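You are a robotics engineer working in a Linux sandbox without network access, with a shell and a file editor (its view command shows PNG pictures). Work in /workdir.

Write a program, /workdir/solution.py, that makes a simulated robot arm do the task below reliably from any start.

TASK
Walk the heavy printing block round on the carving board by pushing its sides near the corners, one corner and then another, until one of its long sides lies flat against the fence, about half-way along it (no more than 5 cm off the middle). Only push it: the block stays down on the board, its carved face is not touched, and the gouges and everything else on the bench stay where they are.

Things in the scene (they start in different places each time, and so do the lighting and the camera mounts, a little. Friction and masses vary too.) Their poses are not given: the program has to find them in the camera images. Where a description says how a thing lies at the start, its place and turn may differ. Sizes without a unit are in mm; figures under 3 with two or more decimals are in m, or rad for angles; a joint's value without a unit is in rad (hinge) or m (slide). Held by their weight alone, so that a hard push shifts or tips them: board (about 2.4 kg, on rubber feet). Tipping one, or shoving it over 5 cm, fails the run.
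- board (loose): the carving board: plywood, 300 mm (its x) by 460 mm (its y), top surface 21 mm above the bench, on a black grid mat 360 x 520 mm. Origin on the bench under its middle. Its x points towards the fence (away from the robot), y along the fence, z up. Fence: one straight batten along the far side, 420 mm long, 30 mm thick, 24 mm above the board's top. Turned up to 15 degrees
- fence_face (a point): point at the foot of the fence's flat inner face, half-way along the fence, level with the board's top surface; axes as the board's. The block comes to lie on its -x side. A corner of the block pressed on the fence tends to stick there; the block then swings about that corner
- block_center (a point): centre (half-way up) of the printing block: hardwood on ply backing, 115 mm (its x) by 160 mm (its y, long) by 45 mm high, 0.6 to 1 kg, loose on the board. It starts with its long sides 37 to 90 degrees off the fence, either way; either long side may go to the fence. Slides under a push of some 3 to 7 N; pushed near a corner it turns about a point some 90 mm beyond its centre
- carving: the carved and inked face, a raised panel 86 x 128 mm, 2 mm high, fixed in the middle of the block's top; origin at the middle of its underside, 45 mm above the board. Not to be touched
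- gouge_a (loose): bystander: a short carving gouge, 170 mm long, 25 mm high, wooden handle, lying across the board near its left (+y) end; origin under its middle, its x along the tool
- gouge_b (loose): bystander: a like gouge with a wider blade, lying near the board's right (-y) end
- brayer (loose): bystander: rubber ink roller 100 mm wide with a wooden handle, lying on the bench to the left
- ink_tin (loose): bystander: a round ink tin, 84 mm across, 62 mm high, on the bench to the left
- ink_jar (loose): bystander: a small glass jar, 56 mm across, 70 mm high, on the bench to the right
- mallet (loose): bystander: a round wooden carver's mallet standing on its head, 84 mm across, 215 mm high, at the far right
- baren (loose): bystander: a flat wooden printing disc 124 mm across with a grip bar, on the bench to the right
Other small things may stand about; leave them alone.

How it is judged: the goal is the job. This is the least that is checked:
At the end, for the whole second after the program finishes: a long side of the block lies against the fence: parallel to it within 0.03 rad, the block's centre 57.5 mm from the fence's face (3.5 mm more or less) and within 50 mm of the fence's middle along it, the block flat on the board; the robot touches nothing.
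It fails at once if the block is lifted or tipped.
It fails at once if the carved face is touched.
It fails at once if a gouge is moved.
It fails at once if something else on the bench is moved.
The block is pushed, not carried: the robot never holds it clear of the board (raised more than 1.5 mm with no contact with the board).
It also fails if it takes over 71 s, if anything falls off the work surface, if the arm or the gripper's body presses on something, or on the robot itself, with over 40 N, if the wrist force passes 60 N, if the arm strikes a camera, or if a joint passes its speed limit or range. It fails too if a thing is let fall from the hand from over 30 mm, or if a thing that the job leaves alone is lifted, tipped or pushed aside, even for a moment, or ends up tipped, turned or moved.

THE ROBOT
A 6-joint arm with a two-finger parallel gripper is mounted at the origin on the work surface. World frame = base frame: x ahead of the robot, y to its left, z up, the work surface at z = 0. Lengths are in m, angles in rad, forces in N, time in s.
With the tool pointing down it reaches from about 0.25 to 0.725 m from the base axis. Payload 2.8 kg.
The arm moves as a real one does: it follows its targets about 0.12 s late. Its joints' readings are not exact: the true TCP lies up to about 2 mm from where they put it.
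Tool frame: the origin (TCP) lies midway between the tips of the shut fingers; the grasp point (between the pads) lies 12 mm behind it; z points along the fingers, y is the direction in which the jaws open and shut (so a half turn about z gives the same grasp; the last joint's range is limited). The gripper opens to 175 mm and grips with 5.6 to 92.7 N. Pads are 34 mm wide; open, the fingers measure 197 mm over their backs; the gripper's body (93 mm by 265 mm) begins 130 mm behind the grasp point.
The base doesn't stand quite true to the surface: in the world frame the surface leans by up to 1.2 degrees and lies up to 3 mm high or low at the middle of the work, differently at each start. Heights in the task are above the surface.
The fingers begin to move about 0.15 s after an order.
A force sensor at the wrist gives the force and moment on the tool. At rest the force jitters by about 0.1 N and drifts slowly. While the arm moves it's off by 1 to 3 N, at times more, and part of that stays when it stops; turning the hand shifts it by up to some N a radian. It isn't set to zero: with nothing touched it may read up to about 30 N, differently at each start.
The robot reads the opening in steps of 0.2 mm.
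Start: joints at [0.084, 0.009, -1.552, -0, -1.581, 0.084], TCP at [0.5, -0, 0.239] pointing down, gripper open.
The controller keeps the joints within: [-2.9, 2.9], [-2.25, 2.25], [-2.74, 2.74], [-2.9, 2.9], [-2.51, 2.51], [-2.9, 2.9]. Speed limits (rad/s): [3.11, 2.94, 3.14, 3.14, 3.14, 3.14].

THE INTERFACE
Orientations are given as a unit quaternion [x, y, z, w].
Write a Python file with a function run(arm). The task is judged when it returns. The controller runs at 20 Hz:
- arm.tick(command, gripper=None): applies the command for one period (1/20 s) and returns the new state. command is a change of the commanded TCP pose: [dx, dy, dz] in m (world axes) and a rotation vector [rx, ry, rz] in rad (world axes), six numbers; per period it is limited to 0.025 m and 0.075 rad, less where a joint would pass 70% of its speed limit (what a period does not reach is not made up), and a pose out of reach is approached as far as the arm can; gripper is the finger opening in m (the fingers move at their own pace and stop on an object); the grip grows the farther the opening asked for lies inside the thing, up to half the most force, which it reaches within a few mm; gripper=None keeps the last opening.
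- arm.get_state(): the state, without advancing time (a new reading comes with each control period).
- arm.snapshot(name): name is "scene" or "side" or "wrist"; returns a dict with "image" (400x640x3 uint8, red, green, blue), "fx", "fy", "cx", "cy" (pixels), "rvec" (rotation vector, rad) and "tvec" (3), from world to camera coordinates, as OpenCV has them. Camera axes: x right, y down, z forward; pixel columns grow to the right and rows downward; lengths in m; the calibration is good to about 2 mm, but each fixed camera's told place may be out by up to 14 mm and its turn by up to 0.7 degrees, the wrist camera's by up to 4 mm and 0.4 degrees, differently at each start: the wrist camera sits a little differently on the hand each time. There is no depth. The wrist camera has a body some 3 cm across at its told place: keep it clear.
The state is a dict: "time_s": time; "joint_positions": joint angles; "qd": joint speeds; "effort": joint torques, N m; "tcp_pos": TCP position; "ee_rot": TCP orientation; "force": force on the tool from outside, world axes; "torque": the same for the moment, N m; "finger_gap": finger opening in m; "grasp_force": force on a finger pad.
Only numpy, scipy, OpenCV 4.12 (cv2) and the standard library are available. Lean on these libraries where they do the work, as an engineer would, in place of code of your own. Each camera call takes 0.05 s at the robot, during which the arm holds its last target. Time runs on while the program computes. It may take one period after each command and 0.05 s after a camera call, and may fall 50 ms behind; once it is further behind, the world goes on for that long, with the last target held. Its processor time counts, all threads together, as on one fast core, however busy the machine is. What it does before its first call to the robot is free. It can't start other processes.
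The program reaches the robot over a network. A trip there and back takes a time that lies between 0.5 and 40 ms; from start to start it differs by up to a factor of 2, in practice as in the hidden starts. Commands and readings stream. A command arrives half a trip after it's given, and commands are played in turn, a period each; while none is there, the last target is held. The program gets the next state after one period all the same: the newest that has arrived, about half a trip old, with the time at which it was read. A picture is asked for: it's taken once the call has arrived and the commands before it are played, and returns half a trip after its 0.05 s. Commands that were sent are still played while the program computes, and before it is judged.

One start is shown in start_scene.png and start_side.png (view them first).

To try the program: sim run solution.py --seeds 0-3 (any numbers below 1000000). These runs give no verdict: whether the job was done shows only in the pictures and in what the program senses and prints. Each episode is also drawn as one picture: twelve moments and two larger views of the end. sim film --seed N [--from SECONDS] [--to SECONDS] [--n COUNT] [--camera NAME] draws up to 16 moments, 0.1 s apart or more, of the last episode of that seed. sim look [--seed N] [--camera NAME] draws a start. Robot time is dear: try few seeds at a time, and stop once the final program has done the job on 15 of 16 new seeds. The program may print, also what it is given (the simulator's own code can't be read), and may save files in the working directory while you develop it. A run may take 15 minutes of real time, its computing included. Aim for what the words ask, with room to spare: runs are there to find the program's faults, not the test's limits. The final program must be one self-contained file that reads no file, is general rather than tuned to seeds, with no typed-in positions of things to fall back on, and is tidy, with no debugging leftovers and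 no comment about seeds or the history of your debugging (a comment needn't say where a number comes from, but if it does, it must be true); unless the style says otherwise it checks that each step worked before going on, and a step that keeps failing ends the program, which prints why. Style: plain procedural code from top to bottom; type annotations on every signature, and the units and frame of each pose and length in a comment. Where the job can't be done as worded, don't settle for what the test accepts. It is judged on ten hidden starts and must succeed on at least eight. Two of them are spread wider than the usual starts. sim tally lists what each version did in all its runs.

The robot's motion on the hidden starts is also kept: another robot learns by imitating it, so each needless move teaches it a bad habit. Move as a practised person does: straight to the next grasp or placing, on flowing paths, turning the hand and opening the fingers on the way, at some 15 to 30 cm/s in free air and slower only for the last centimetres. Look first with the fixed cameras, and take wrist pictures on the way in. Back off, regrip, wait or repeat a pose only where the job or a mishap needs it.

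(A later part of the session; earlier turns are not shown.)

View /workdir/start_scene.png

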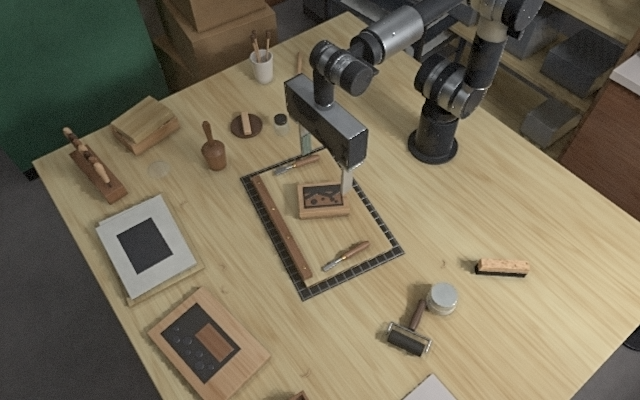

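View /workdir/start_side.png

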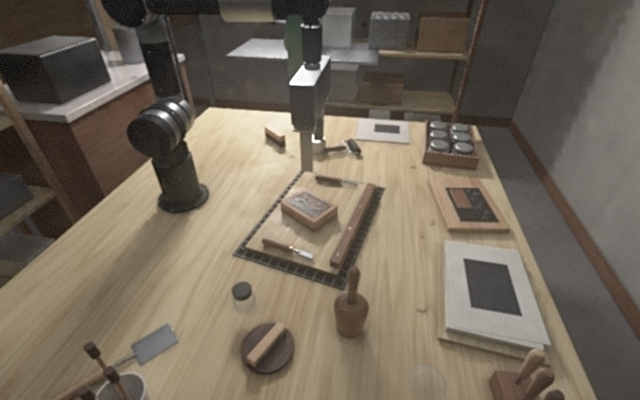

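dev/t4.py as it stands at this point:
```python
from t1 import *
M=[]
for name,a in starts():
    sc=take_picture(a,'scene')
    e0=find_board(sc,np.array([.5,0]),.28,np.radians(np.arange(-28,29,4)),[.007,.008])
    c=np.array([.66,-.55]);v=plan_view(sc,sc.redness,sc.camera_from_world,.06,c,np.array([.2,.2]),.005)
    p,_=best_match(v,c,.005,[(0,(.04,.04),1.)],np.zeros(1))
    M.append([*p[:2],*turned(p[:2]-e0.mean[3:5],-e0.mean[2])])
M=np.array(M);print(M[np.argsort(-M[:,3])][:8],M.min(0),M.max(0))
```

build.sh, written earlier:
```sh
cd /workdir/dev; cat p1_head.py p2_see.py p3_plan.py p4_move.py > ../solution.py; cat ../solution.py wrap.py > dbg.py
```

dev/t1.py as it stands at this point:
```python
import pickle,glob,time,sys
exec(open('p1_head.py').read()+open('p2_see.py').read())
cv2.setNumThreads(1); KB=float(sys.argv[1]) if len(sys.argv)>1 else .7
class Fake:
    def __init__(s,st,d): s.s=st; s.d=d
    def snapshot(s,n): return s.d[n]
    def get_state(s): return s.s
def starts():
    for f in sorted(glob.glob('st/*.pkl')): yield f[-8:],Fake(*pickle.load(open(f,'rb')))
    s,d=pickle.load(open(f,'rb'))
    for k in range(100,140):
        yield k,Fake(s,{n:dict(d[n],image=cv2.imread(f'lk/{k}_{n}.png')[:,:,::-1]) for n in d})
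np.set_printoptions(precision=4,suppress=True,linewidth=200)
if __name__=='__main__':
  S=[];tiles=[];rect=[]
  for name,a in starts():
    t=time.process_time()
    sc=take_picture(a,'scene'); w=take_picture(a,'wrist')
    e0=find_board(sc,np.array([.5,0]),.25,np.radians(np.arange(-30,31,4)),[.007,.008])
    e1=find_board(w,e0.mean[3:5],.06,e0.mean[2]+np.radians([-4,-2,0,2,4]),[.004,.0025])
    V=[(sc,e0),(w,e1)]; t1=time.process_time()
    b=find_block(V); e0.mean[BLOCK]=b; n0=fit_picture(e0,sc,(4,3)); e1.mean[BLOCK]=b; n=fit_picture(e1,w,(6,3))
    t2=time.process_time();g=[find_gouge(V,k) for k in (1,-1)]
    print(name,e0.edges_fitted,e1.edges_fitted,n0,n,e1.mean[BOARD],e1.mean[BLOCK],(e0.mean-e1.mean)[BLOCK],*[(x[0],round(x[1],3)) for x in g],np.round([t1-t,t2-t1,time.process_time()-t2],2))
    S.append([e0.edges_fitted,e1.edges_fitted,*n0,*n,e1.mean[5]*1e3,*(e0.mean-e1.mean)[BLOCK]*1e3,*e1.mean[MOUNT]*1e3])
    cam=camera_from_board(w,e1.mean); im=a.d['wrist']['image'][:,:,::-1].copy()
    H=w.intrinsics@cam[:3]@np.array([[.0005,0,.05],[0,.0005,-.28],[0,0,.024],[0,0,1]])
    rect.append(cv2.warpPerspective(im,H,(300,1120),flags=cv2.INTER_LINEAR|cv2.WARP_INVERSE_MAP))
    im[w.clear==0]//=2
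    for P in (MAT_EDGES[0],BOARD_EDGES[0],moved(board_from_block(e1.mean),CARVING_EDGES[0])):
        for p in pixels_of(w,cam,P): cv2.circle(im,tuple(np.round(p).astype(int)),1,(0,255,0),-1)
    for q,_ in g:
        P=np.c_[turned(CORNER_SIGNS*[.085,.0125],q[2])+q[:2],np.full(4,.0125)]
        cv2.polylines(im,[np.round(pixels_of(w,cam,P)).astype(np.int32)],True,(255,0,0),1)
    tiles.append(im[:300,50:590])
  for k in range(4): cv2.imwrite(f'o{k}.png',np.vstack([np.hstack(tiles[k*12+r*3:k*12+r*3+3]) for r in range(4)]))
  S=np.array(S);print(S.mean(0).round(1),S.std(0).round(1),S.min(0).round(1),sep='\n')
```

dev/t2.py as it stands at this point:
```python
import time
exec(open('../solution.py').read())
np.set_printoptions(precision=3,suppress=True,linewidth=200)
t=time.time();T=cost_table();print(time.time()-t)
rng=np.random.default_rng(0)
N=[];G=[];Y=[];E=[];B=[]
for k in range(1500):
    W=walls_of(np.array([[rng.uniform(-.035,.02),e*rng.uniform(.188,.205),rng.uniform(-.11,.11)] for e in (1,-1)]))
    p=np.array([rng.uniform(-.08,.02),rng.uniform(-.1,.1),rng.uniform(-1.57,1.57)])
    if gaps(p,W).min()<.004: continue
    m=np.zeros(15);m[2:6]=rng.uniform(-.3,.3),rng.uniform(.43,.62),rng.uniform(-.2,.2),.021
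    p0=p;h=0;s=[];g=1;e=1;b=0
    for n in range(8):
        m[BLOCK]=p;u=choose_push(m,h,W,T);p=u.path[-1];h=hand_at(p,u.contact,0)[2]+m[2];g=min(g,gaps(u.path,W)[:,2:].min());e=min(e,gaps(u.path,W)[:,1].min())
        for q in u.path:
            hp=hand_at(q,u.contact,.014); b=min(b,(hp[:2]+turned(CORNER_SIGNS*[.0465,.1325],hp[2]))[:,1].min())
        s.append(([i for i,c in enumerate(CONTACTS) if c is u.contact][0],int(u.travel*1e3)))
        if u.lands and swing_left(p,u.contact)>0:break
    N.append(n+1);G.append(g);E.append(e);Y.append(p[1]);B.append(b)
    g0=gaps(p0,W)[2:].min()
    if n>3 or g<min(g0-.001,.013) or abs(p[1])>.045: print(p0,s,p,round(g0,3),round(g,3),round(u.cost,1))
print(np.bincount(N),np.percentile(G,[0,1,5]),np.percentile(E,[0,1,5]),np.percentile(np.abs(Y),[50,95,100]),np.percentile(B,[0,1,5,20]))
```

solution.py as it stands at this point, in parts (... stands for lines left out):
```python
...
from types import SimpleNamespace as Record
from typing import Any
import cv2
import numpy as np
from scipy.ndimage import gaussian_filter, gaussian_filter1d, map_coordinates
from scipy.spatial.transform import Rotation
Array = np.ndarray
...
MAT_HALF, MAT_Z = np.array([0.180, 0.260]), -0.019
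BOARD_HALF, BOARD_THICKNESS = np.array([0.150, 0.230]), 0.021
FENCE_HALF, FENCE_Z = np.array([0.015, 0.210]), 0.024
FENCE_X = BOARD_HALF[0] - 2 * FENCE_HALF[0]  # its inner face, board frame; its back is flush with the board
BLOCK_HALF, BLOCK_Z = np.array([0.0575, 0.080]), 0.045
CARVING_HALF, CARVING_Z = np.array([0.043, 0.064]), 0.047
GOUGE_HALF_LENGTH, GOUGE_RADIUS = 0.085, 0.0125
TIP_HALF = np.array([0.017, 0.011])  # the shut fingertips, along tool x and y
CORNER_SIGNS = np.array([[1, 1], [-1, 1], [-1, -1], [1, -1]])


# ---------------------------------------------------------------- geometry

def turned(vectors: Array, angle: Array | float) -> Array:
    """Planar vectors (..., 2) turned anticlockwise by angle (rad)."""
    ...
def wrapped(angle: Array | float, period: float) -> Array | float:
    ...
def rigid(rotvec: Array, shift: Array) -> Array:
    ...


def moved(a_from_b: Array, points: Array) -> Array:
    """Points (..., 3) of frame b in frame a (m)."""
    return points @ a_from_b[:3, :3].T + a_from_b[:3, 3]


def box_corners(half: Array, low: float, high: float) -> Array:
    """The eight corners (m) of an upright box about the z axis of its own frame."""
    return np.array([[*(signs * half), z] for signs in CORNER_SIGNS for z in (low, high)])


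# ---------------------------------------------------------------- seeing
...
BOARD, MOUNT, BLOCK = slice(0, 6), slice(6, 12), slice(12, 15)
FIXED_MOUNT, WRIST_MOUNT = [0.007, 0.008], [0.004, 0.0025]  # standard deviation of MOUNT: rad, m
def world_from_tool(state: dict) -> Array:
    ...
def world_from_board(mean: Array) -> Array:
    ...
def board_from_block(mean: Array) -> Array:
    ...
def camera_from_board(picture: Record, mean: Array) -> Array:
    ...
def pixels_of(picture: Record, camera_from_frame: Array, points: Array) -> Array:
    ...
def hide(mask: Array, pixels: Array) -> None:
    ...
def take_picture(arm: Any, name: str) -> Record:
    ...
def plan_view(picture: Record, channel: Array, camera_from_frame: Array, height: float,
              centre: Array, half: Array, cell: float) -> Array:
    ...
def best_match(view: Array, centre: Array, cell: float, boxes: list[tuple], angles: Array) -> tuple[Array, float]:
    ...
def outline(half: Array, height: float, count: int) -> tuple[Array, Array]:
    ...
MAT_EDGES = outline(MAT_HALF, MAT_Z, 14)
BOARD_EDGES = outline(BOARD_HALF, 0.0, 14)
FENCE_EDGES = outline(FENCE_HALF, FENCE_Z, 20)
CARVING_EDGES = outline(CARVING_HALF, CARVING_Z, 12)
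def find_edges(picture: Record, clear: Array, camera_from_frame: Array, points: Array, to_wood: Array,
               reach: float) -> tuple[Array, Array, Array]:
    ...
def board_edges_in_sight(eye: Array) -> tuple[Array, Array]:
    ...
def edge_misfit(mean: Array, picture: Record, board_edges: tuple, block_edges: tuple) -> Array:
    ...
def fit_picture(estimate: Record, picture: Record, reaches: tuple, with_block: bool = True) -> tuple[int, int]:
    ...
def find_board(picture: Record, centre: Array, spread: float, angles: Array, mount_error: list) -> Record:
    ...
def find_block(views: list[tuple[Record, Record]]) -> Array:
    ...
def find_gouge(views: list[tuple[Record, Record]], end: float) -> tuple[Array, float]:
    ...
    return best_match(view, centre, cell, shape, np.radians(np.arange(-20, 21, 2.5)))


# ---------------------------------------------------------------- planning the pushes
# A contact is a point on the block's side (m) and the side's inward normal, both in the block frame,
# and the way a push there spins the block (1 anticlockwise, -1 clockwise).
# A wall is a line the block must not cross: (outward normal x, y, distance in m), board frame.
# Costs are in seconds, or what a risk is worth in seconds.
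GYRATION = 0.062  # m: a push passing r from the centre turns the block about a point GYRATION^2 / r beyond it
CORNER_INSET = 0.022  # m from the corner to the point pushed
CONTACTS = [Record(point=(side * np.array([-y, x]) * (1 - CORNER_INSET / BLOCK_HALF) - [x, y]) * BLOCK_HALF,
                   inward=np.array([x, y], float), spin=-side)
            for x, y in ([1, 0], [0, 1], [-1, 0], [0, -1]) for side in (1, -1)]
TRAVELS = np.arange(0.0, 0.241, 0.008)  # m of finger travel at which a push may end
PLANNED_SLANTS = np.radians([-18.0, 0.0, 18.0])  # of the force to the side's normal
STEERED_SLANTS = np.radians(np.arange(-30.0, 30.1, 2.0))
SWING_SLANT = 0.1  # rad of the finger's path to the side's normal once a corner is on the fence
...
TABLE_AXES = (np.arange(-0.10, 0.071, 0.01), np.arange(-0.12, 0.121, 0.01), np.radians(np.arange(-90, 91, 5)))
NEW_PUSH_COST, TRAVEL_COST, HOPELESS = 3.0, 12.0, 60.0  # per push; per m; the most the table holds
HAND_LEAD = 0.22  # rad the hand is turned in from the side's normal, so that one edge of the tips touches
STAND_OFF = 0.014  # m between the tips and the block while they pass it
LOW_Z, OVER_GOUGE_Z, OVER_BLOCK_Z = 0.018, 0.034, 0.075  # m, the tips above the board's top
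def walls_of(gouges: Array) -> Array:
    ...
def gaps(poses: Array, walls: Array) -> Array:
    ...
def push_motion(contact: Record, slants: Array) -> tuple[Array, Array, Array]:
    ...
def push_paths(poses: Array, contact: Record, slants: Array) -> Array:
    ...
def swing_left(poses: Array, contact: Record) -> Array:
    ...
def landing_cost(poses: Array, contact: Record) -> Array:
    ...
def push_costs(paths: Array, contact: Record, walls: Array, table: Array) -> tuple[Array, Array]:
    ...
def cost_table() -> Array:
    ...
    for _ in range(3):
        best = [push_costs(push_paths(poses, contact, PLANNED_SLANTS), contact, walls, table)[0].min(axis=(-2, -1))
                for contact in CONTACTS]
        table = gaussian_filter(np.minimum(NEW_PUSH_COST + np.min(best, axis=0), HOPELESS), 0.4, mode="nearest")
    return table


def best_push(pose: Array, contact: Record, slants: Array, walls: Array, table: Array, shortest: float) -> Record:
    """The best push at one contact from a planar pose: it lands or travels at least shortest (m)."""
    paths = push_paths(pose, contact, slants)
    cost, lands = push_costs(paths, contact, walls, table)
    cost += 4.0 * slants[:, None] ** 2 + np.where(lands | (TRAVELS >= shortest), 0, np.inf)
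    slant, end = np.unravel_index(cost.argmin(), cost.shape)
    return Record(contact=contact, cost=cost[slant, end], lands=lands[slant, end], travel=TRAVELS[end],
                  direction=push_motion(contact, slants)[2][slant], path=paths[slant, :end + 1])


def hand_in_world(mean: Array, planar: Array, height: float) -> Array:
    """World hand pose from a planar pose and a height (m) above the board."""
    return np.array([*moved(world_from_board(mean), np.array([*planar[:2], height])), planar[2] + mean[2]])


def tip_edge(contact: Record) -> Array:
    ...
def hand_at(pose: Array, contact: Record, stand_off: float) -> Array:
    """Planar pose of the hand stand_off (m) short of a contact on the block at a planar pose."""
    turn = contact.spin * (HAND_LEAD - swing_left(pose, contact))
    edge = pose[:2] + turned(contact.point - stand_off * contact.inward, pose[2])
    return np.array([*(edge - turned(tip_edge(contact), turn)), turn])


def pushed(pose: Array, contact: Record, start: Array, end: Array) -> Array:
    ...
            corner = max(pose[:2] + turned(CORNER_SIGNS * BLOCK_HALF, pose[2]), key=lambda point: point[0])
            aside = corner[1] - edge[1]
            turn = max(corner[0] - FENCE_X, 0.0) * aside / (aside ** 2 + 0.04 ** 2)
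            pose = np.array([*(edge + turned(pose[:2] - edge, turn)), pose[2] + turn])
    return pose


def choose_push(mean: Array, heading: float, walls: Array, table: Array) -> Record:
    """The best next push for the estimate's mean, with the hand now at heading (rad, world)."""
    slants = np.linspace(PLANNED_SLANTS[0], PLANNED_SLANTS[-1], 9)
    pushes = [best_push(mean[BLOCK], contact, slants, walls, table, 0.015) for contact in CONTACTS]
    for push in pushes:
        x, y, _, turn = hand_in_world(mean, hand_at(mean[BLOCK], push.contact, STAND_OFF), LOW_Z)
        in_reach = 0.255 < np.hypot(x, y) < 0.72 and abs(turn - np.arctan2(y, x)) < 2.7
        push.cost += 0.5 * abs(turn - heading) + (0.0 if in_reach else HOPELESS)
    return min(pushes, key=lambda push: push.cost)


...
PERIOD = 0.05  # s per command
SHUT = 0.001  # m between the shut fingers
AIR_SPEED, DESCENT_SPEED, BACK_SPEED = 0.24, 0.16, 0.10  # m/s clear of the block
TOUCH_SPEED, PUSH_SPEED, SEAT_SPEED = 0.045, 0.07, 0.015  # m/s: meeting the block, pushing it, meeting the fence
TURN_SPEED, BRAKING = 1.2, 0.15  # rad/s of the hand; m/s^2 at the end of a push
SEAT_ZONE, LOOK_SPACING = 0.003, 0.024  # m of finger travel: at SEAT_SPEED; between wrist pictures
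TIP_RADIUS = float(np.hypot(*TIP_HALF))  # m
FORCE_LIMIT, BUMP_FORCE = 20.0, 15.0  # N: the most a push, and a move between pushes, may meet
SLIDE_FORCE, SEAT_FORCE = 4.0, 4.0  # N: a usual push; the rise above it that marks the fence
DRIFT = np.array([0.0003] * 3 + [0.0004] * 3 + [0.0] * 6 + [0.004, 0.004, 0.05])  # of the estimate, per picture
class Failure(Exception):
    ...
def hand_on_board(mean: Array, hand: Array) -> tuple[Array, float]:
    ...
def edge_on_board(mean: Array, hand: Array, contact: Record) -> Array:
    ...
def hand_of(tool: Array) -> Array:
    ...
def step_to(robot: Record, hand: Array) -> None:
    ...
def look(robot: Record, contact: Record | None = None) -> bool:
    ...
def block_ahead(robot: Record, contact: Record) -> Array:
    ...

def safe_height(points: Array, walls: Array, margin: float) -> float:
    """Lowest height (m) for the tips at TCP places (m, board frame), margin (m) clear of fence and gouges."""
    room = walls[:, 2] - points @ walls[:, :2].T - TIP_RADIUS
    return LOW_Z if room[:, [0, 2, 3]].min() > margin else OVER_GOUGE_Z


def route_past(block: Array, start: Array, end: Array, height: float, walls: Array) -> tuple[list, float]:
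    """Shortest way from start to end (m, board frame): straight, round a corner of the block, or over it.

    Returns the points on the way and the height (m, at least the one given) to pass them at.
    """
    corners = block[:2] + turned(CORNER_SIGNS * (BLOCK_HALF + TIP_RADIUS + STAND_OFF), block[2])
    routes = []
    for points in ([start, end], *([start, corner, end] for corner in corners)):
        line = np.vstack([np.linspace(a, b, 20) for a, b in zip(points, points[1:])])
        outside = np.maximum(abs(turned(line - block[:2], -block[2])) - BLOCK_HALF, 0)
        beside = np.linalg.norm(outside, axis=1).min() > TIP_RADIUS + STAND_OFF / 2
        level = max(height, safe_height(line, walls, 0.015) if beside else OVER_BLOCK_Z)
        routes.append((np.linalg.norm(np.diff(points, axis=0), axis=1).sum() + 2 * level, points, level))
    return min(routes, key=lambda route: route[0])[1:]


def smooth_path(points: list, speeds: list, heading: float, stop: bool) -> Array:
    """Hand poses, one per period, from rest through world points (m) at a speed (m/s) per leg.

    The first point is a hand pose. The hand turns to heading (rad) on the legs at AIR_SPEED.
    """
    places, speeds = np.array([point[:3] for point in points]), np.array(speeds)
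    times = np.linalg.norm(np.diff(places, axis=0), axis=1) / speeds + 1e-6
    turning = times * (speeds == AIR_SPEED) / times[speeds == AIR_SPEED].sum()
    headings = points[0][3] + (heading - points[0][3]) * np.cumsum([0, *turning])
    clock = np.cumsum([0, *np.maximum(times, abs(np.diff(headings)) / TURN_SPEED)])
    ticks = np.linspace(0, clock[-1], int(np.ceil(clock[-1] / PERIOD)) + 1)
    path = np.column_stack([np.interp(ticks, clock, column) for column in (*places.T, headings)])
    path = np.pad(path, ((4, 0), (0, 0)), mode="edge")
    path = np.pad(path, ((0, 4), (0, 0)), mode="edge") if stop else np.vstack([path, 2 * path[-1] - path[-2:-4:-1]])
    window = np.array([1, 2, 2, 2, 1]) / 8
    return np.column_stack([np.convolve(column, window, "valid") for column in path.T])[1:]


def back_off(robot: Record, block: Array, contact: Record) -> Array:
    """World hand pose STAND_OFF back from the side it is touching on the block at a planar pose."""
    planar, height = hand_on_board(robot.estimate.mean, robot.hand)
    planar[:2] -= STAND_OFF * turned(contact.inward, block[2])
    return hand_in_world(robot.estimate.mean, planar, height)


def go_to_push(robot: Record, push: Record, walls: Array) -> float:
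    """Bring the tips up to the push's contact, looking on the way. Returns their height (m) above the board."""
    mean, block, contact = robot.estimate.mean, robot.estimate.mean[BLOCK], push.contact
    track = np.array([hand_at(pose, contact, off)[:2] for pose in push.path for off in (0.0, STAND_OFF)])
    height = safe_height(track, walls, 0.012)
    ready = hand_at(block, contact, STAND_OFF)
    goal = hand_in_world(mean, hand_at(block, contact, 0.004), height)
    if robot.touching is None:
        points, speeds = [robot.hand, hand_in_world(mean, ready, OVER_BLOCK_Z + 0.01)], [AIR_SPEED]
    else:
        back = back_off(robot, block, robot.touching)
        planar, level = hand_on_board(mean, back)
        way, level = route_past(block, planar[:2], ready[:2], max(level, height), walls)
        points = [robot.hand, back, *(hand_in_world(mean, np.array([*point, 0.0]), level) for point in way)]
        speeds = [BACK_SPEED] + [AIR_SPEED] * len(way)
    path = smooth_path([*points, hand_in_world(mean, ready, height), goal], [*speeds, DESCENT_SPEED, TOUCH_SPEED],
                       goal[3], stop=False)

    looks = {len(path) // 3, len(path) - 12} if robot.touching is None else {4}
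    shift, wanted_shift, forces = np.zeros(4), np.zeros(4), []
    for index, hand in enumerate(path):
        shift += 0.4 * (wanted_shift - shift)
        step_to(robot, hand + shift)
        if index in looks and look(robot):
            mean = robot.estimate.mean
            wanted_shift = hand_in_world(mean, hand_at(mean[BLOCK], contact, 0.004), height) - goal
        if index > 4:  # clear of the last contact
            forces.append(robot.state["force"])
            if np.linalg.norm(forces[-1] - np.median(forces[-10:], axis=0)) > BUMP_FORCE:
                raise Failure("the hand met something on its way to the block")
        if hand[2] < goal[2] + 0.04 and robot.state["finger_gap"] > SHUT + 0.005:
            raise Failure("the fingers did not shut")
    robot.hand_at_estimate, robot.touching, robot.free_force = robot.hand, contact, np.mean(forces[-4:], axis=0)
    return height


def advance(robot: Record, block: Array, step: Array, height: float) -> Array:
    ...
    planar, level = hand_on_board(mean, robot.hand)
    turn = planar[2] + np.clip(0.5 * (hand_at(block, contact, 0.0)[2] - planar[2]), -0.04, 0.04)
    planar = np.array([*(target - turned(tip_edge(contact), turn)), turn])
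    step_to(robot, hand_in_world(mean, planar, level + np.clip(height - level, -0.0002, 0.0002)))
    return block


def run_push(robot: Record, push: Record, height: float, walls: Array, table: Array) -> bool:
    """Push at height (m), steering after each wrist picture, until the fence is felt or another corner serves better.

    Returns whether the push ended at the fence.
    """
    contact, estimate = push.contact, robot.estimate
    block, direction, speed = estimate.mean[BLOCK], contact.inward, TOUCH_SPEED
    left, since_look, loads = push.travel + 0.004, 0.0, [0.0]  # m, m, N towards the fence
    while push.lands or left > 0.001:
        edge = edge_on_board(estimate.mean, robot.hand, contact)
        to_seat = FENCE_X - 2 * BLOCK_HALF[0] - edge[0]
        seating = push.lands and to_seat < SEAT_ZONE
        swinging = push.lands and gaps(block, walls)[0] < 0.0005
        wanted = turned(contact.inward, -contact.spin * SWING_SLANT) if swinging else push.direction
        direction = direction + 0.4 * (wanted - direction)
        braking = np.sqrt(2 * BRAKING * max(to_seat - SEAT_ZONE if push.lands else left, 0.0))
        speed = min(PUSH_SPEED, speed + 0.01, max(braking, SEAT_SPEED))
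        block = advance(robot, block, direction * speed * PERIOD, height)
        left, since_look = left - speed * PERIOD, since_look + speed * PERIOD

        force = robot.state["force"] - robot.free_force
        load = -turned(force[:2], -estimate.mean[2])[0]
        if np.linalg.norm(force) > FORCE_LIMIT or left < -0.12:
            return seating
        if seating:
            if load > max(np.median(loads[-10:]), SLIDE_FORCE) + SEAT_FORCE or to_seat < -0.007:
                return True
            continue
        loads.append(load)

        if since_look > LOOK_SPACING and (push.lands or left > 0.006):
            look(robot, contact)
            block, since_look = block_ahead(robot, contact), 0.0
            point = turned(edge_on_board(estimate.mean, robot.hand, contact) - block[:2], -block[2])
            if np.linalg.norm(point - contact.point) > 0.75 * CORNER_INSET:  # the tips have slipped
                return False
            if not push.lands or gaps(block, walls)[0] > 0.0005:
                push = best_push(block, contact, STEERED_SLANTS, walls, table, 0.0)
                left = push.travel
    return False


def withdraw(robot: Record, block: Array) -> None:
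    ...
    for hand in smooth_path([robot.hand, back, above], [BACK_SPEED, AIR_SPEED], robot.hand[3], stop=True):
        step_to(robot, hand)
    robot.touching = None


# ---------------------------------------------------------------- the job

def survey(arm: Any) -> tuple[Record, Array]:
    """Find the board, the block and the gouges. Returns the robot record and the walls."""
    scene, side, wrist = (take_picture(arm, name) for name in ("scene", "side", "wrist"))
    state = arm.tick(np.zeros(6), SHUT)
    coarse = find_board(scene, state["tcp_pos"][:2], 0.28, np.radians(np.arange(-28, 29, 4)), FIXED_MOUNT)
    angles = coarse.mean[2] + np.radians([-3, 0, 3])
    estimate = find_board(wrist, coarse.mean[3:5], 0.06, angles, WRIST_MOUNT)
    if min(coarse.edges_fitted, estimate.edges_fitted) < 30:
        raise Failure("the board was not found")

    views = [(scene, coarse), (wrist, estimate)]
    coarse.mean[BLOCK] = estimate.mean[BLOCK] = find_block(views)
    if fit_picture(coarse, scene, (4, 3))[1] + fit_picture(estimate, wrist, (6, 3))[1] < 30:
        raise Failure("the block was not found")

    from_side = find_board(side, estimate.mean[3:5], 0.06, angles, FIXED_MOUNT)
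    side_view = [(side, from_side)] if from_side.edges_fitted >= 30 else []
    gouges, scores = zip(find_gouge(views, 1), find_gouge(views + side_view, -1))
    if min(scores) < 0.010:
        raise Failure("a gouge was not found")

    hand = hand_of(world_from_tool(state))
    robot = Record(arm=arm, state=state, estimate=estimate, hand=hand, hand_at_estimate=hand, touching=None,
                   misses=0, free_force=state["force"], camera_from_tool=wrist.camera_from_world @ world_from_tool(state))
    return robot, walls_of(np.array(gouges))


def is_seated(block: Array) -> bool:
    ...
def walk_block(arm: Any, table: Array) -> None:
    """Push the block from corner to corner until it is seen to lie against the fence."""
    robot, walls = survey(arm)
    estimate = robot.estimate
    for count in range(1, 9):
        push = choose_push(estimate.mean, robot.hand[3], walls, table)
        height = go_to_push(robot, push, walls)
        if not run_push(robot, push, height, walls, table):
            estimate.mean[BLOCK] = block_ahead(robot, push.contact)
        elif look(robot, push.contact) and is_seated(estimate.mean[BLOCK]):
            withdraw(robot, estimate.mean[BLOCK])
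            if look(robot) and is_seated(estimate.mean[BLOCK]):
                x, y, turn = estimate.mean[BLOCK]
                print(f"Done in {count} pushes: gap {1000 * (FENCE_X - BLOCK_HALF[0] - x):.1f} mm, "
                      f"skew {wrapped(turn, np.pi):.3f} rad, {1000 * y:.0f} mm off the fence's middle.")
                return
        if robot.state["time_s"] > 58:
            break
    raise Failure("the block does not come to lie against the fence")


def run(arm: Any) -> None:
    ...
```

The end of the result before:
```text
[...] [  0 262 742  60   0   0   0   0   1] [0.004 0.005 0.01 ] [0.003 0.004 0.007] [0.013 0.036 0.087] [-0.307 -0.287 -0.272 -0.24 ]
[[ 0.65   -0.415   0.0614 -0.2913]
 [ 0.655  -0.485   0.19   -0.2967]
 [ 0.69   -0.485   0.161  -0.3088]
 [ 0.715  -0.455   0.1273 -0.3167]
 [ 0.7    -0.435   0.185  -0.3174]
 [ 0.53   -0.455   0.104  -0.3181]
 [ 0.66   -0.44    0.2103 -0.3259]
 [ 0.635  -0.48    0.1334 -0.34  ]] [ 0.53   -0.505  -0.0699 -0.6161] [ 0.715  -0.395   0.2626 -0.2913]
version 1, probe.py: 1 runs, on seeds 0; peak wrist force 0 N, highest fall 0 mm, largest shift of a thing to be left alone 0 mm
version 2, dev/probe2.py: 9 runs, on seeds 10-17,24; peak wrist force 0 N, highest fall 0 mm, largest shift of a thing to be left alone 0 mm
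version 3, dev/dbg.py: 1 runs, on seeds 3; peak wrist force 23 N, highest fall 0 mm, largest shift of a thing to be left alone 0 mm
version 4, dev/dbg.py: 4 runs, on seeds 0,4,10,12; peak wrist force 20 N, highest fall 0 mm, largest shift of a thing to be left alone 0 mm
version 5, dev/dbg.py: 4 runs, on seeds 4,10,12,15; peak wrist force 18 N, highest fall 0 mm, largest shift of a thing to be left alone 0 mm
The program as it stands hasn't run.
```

```bash
cd /workdir/dev; cat >> p2_see.py <<'E'


def find_mallet(views: list[tuple[Record, Record]]) -> Array:
    """Where the mallet stands (m, board frame): the spot right of the mat that is red-brown all the way up."""
    cell, centre, half = 0.005, np.array([0.10, -MAT_HALF[1] - 0.22]), np.array([0.35, 0.24])
    view = sum(np.clip(plan_view(picture, picture.redness, camera_from_board(picture, estimate.mean), height,
                                 centre, half, cell), -0.02, 0.06)
               for picture, estimate in views for height in np.linspace(0.1, 0.85, 6) * MALLET_HEIGHT)
    return best_match(view, centre, cell, [(0.0, (0.010, 0.010), 1.0)], np.zeros(1))[0][:2]
E
python3 - <<'E'
s=open('p1_head.py').read()
s=s.replace("CORNER_SIGNS =","BODY_HALF = np.array([0.0465, 0.1325])  # the gripper's body, likewise\nMALLET_HEIGHT, MALLET_HANDLE_RADIUS = 0.215, 0.018  # it stands taller than the gripper's body hangs\nCORNER_SIGNS =")
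open('p1_head.py','w').write(s)
s=open('p2_see.py').read()
s=s.replace('''def box_corners(''','''def distance_to_box(points: Array, poses: Array, half: Array) -> Array:
    """Distance (m) from planar points to rectangles of these half-extents at planar poses."""
    local = turned(points - poses[..., :2], -poses[..., 2])
    return np.linalg.norm(np.maximum(abs(local) - half, 0), axis=-1)


def box_corners(''')
open('p2_see.py','w').write(s)
s=open('p3_plan.py').read()
s=s.replace("def best_push(pose: Array, contact: Record, slants: Array, walls: Array, table: Array, shortest: float)","def best_push(pose: Array, contact: Record, slants: Array, site: Record, shortest: float)")
s=s.replace('''    cost, lands = push_costs(paths, contact, walls, table)
''','''    cost, lands = push_costs(paths, contact, site.walls, site.table)
    room = np.minimum.accumulate(mallet_room(hand_at(paths, contact, STAND_OFF), site), axis=-1)
    cost += 10.0 * np.exp((0.015 - room) / 0.006)
''')
s=s.replace('''    edge = pose[:2] + turned(contact.point - stand_off * contact.inward, pose[2])
    return np.array([*(edge - turned(tip_edge(contact), turn)), turn])
''','''    edge = pose[..., :2] + turned(contact.point - stand_off * contact.inward, pose[..., 2])
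    return np.concatenate([edge - turned(tip_edge(contact), turn), turn[..., None]], axis=-1)


def mallet_room(hands: Array, site: Record) -> Array:
    """Distance (m) from the gripper's body to the mallet's handle, with the hand at planar poses."""
    return distance_to_box(site.mallet, hands, BODY_HALF) - MALLET_HANDLE_RADIUS
''')
s=s.replace("heading: float, walls: Array, table: Array)","heading: float, site: Record)").replace("slants, walls, table, 0.015","slants, site, 0.015")
s=s.replace("# Costs are in","# The site holds the walls, the mallet's place (m, board frame) and the cost table.\n# Costs are in")
# best_push after its helpers
a=s.index("def best_push"); b=s.index("def hand_in_world"); bp=s[a:b]; s=s[:a]+s[b:]
s=s.replace("def choose_push",bp+"def choose_push")
open('p3_plan.py','w').write(s)
s=open('p4_move.py').read()
a=s.index("def route_past"); b=s.index("def smooth_path")
s=s[:a]+'''def route_past(block: Array, start: Array, end: Array, height: float, site: Record) -> tuple[list, float]:
    """Shortest way between two planar hand poses: straight, round a corner of the block, or over it.

    Returns the points on the way (m, board frame) and the height (m, at least the one given) to pass them at.
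    """
    corners = block[:2] + turned(CORNER_SIGNS * (BLOCK_HALF + TIP_RADIUS + STAND_OFF), block[2])
    routes = []
    for points in ([start[:2], end[:2]], *([start[:2], corner, end[:2]] for corner in corners)):
        line = np.vstack([np.linspace(a, b, 20) for a, b in zip(points, points[1:])])
        gone = np.cumsum([0, *np.linalg.norm(np.diff(line, axis=0), axis=1)])
        hands = np.column_stack([line, np.interp(gone, [0, gone[-1]], [start[2], end[2]])])
        beside = (distance_to_box(line, block, BLOCK_HALF).min() > TIP_RADIUS + STAND_OFF / 2
                  and mallet_room(hands, site).min() > 0.025)
        level = max(height, safe_height(line, site.walls, 0.015) if beside else OVER_BLOCK_Z)
        routes.append((gone[-1] + 2 * level, points, level))
    return min(routes, key=lambda route: route[0])[1:]


'''+s[b:]
s=s.replace("push: Record, walls: Array) -> float","push: Record, site: Record) -> float").replace("safe_height(track, walls,","safe_height(track, site.walls,").replace("route_past(block, planar[:2], ready[:2], max(level, height), walls)","route_past(block, planar, ready, max(level, height), site)")
s=s.replace("    track = np.array([hand_at(pose, contact, off)[:2] for pose in push.path for off in (0.0, STAND_OFF)])","    track = np.vstack([hand_at(push.path, contact, stand_off)[:, :2] for stand_off in (0.0, STAND_OFF)])")
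s=s.replace("height: float, walls: Array, table: Array) -> bool","height: float, site: Record) -> bool").replace("gaps(block, walls)","gaps(block, site.walls)").replace("STEERED_SLANTS, walls, table, 0.0","STEERED_SLANTS, site, 0.0")
s=s.replace("def survey(arm: Any) -> tuple[Record, Array]:\n    \"\"\"Find the board, the block and the gouges. Returns the robot record and the walls.","def survey(arm: Any, table: Array) -> tuple[Record, Record]:\n    \"\"\"Find the board, the block, the gouges and the mallet. Returns the robot and the site.")
s=s.replace("return robot, walls_of(np.array(gouges))","return robot, Record(walls=walls_of(np.array(gouges)), mallet=find_mallet(views[:1] + side_view), table=table)")
s=s.replace("robot, walls = survey(arm)","robot, site = survey(arm, table)").replace("robot.hand[3], walls, table)","robot.hand[3], site)").replace("go_to_push(robot, push, walls)","go_to_push(robot, push, site)").replace("push, height, walls, table)","push, height, site)")
s=s.replace('''        height = go_to_push''','''        if push.cost >= HOPELESS:
            raise Failure("no safe push leads to the fence")
        height = go_to_push''')
open('p4_move.py','w').write(s)
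E
sed -i "s/LOG.append(('push',\(.*\),a))/LOG.append(('push',\1,a[0]))/" wrap.py
sh build.sh; cat > t4.py <<'E'
from t1 import *
exec(open('../solution.py').read())
T=cost_table();tiles=[]
for name,a in starts():
    a.tick=lambda c,g: a.s
    robot,site=survey(a,T);m=robot.estimate.mean
    u=choose_push(m,0,site)
    top=moved(world_from_board(m),np.array([[*site.mallet,z] for z in (-.021,.194)]))
    print(name,site.mallet,top[0],m[BLOCK],'room %.3f cost %.1f'%(mallet_room(hand_at(u.path,u.contact,.014),site).min(),u.cost),u.lands,u.path[-1])
    t=[]
    for n in ('scene','side'):
        p=take_picture(a,n);e=find_board(p,m[3:5],.06,m[2]+np.radians([-3,0,3]),FIXED_MOUNT)
        q=pixels_of(p,camera_from_board(p,e.mean),np.array([[*site.mallet,z] for z in (-.021,.194)])).round().astype(int)
        im=cv2.copyMakeBorder(a.d[n]['image'][:,:,::-1].copy(),0,100,0,0,0);cv2.line(im,tuple(q[0]),tuple(q[1]),(0,255,0),1);c=q.mean(0).astype(int);t.append(im[c[1]-55:c[1]+55,c[0]-45:c[0]+45])
    tiles.append(np.hstack(t))
cv2.imwrite('v.png',np.vstack([np.hstack(tiles[r*7:r*7+7]) for r in range(7)]))
E
OMP_NUM_THREADS=1 python3 t4.py
```

View /workdir/dev/v.png

```text
6732.pkl [ 0.185 -0.33 ] [ 0.6395 -0.5184  0.0057] [-0.0054 -0.0211  0.1288] room 0.168 cost 6.4 False [ 0.0219 -0.0069  0.5181]
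2216.pkl [ 0.2   -0.595] [ 0.619  -0.4456 -0.0035] [0.0022 0.0574 0.5292] room 0.650 cost 9.2 False [0.0176 0.0427 0.6173]
8875.pkl [ 0.115 -0.44 ] [ 0.6438 -0.4306  0.0025] [0.0068 0.0102 1.4954] room 0.317 cost 8.1 True [ 0.0273 -0.0458  2.5045]
1165.pkl [ 0.14 -0.34] [ 0.6337 -0.4936 -0.0043] [ 0.0046 -0.0632  0.0747] room 0.084 cost 6.7 False [ 0.0113 -0.0079 -0.6284]
9846.pkl [ 0.21 -0.44] [ 0.6504 -0.4241 -0.0069] [-0.0253  0.0289 -0.2224] room 0.498 cost 6.4 False [ 0.0073  0.0015 -0.7039]
0681.pkl [-0.06 -0.61] [ 0.6369 -0.4908  0.0059] [-0.0579 -0.0374 -0.2366] room 0.354 cost 6.9 False [ 0.0097 -0.0066  0.6194]
7863.pkl [ 0.205 -0.43 ] [ 0.6588 -0.4568  0.0032] [-0.0039 -0.0602  1.4288] room 0.239 cost 7.9 False [-0.0002 -0.0484  1.2572]
2783.pkl [ 0.195 -0.35 ] [ 0.6466 -0.47    0.0004] [-0.0362  0.0216 -1.1844] room 0.268 cost 3.0 True [ 0.0415 -0.0149 -0.323 ]
0756.pkl [ 0.235 -0.325] [ 0.6527 -0.4837 -0.0041] [-0.0262 -0.0564  0.5123] room 0.173 cost 8.3 False [-0.0068 -0.0258  0.867 ]
100 [ 0.035 -0.41 ] [ 0.6345 -0.4464  0.0013] [-0.037   0.0045  0.8668] room 0.330 cost 5.7 False [-0.0199 -0.0046  0.9807]
101 [ 0.14  -0.515] [ 0.5942 -0.4801  0.0007] [-0.0141 -0.0471  0.7441] room 0.258 cost 8.1 False [ 0.003  -0.0217  1.2115]
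102 [ 0.13 -0.48] [ 0.5835 -0.4549 -0.0066] [-0.0007 -0.0721 -0.1073] room 0.202 cost 7.0 False [ 0.0222 -0.019  -0.5491]
103 [-0.085 -0.56 ] [ 0.5845 -0.5033 -0.0026] [-0.0446  0.035   0.6688] room 0.472 cost 6.2 False [-0.0088  0.0116  0.845 ]
104 [ 0.18 -0.47] [ 0.6453 -0.4664 -0.0031] [-0.0466  0.0428  0.5724] room 0.488 cost 6.3 False [-0.0011  0.0086  0.8073]
105 [ 0.09 -0.49] [ 0.6118 -0.4624  0.0019] [-0.0456  0.0124  0.3532] room 0.413 cost 6.7 False [ 0.0208 -0.0044 -0.5366]
106 [ 0.09 -0.45] [ 0.6709 -0.4969 -0.0028] [-0.0369 -0.0339 -0.383 ] room 0.219 cost 6.1 False [-0.0103  0.0048 -0.8206]
107 [ 0.065 -0.4  ] [ 0.6208 -0.481   0.0002] [-0.0308 -0.0402  0.2233] room 0.152 cost 6.6 False [ 0.0019 -0.0127  0.7048]
108 [ 0.135 -0.41 ] [ 0.5973 -0.4535  0.0001] [-0.017  -0.0556  1.1185] room 0.222 cost 8.2 True [ 0.0536 -0.0192 -0.1668]
109 [ 0.115 -0.405] [ 0.6114 -0.4721  0.0113] [-0.0141  0.0322 -0.5783] room 0.451 cost 6.5 False [-0.0028  0.0148 -0.781 ]
110 [ 0.09 -0.53] [ 0.6687 -0.4745  0.003 ] [-0.0343  0.0184 -1.0333] room 0.344 cost 3.7 True [ 0.0582 -0.004  -0.0705]
111 [ 0.195 -0.43 ] [ 0.6441 -0.4561  0.0043] [-0.0142 -0.0202 -0.2808] room 0.251 cost 6.8 False [ 0.0009  0.0146 -0.6951]
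112 [ 0.28 -0.54] [ 0.6491 -0.4806  0.0025] [-0.0041 -0.024   0.0346] room 0.536 cost 7.1 False [ 0.0244 -0.0218 -0.5154]
113 [ 0.165 -0.365] [ 0.6611 -0.4664  0.0032] [-0.0028 -0.059   1.2486] room 0.183 cost 8.3 True [ 0.0594 -0.0122 -0.1167]
114 [ 0.155 -0.33 ] [ 0.6593 -0.4966  0.0023] [-0.0355  0.0122  1.1097] room 0.413 cost 5.6 False [-0.0097 -0.0057  0.8179]
115 [-0.03 -0.56] [ 0.6225 -0.4944 -0.0027] [-0.0464  0.021   0.507 ] room 0.441 cost 6.3 False [-0.0202 -0.0126  0.9731]
116 [ 0.225 -0.535] [ 0.6569 -0.4327 -0.0007] [-0.0439  0.03    0.0189] room 0.567 cost 6.5 False [ 0.01   -0.0089 -0.6398]
117 [ 0.16  -0.505] [ 0.6092 -0.4491 -0.0056] [-0.0195 -0.0527  1.2131] room 0.306 cost 6.7 True [ 0.0344 -0.0156  0.464 ]
118 [ 0.015 -0.51 ] [ 0.6239 -0.4329 -0.0053] [-0.0324 -0.0241 -0.7247] room 0.286 cost 5.9 False [-0.0112 -0.0093 -0.8765]
119 [ 0.14 -0.41] [ 0.6512 -0.4755 -0.0007] [-0.0127 -0.0136 -0.7296] room 0.264 cost 5.3 False [-0.0007 -0.0058 -0.7883]
120 [ 0.115 -0.35 ] [ 0.6727 -0.4945  0.0014] [-0.0026 -0.0458  0.6611] room 0.099 cost 8.5 False [ 0.0108 -0.0177  0.9652]
121 [ 0.215 -0.655] [ 0.6629 -0.4823  0.0013] [-0.0008  0.0195 -0.7481] room 0.540 cost 3.0 True [ 0.0447  0.01   -0.292 ]
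122 [ 0.01  -0.385] [ 0.6068 -0.4696  0.0014] [-0.009  -0.0067 -0.5598] room 0.158 cost 5.5 False [ 0.0003  0.006  -0.7057]
123 [ 0.16 -0.46] [ 0.6086 -0.4963 -0.0006] [-0.0388 -0.0273 -1.3593] room 0.249 cost 6.3 False [ 0.0123 -0.0053 -0.6562]
124 [ 0.06  -0.515] [ 0.6393 -0.4828 -0.0032] [-0.0166 -0.0367  0.1108] room 0.268 cost 7.5 False [ 0.0203 -0.0085  0.5668]
125 [ 0.175 -0.56 ] [ 0.6291 -0.4804 -0.0031] [-0.0696  0.0071  0.0392] room 0.553 cost 7.4 False [-0.0194 -0.0036 -0.9315]
126 [-0.075 -0.425] [ 0.6084 -0.4267  0.0059] [-0.0179 -0.0461  0.363 ] room 0.147 cost 8.1 False [ 0.0059 -0.0188  0.7177]
127 [-0.01  -0.435] [ 0.6477 -0.4601 -0.0031] [-0.0377 -0.0301  0.0182] room 0.186 cost 6.4 False [0.0097 0.0006 0.6603]
128 [ 0.205 -0.36 ] [ 0.6461 -0.471  -0.0026] [-0.0033 -0.0596 -0.2641] room 0.177 cost 6.3 False [ 0.0205 -0.0211 -0.5298]
129 [ 0.    -0.365] [ 0.6516 -0.4724 -0.0015] [-0.007  -0.0591 -0.1438] room 0.101 cost 6.4 False [ 0.0127 -0.0109 -0.63  ]
130 [ 0.12 -0.51] [ 0.5831 -0.4943 -0.0013] [-0.0379 -0.048  -0.7485] room 0.323 cost 8.7 False [-0.0036 -0.0309 -0.8388]
131 [ 0.145 -0.425] [ 0.6261 -0.4839  0.0006] [-0.0161  0.0345 -0.0362] room 0.425 cost 7.4 False [ 0.0228  0.0091 -0.4922]
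132 [ 0.045 -0.35 ] [ 0.6227 -0.4479  0.0038] [ 0.0013 -0.0194 -0.0167] room 0.253 cost 6.7 False [ 0.0254 -0.0211 -0.4373]
133 [ 0.04 -0.46] [ 0.6062 -0.4855  0.0044] [-0.0083  0.0592  0.1026] room 0.425 cost 6.5 False [0.0123 0.0059 0.6375]
134 [ 0.065 -0.4  ] [ 0.6255 -0.4361 -0.0057] [-0.0511  0.0368  0.1449] room 0.364 cost 6.7 False [ 0.0105  0.0038 -0.6576]
135 [ 0.015 -0.495] [ 0.6141 -0.4888  0.0049] [0.0052 0.0712 0.1806] room 0.483 cost 7.7 False [0.0248 0.0291 0.5341]
136 [ 0.1   -0.445] [ 0.6533 -0.4675 -0.0008] [-0.0424  0.0359 -1.4455] room 0.305 cost 4.2 True [ 0.0334 -0.0217 -0.4828]
137 [ 0.1  -0.42] [ 0.6193 -0.5095  0.0043] [-0.0041  0.027  -0.5115] room 0.440 cost 6.9 False [ 0.0084  0.0104 -0.7142]
138 [ 0.03  -0.625] [ 0.6624 -0.4636 -0.0015] [-0.0434  0.05   -0.2174] room 0.609 cost 6.6 False [-0.0044  0.009  -0.7748]
139 [ 0.22 -0.56] [ 0.6117 -0.4988 -0.    ] [-0.0078 -0.0354  1.4333] room 0.379 cost 4.0 True [0.032  0.0144 0.518 ]
```

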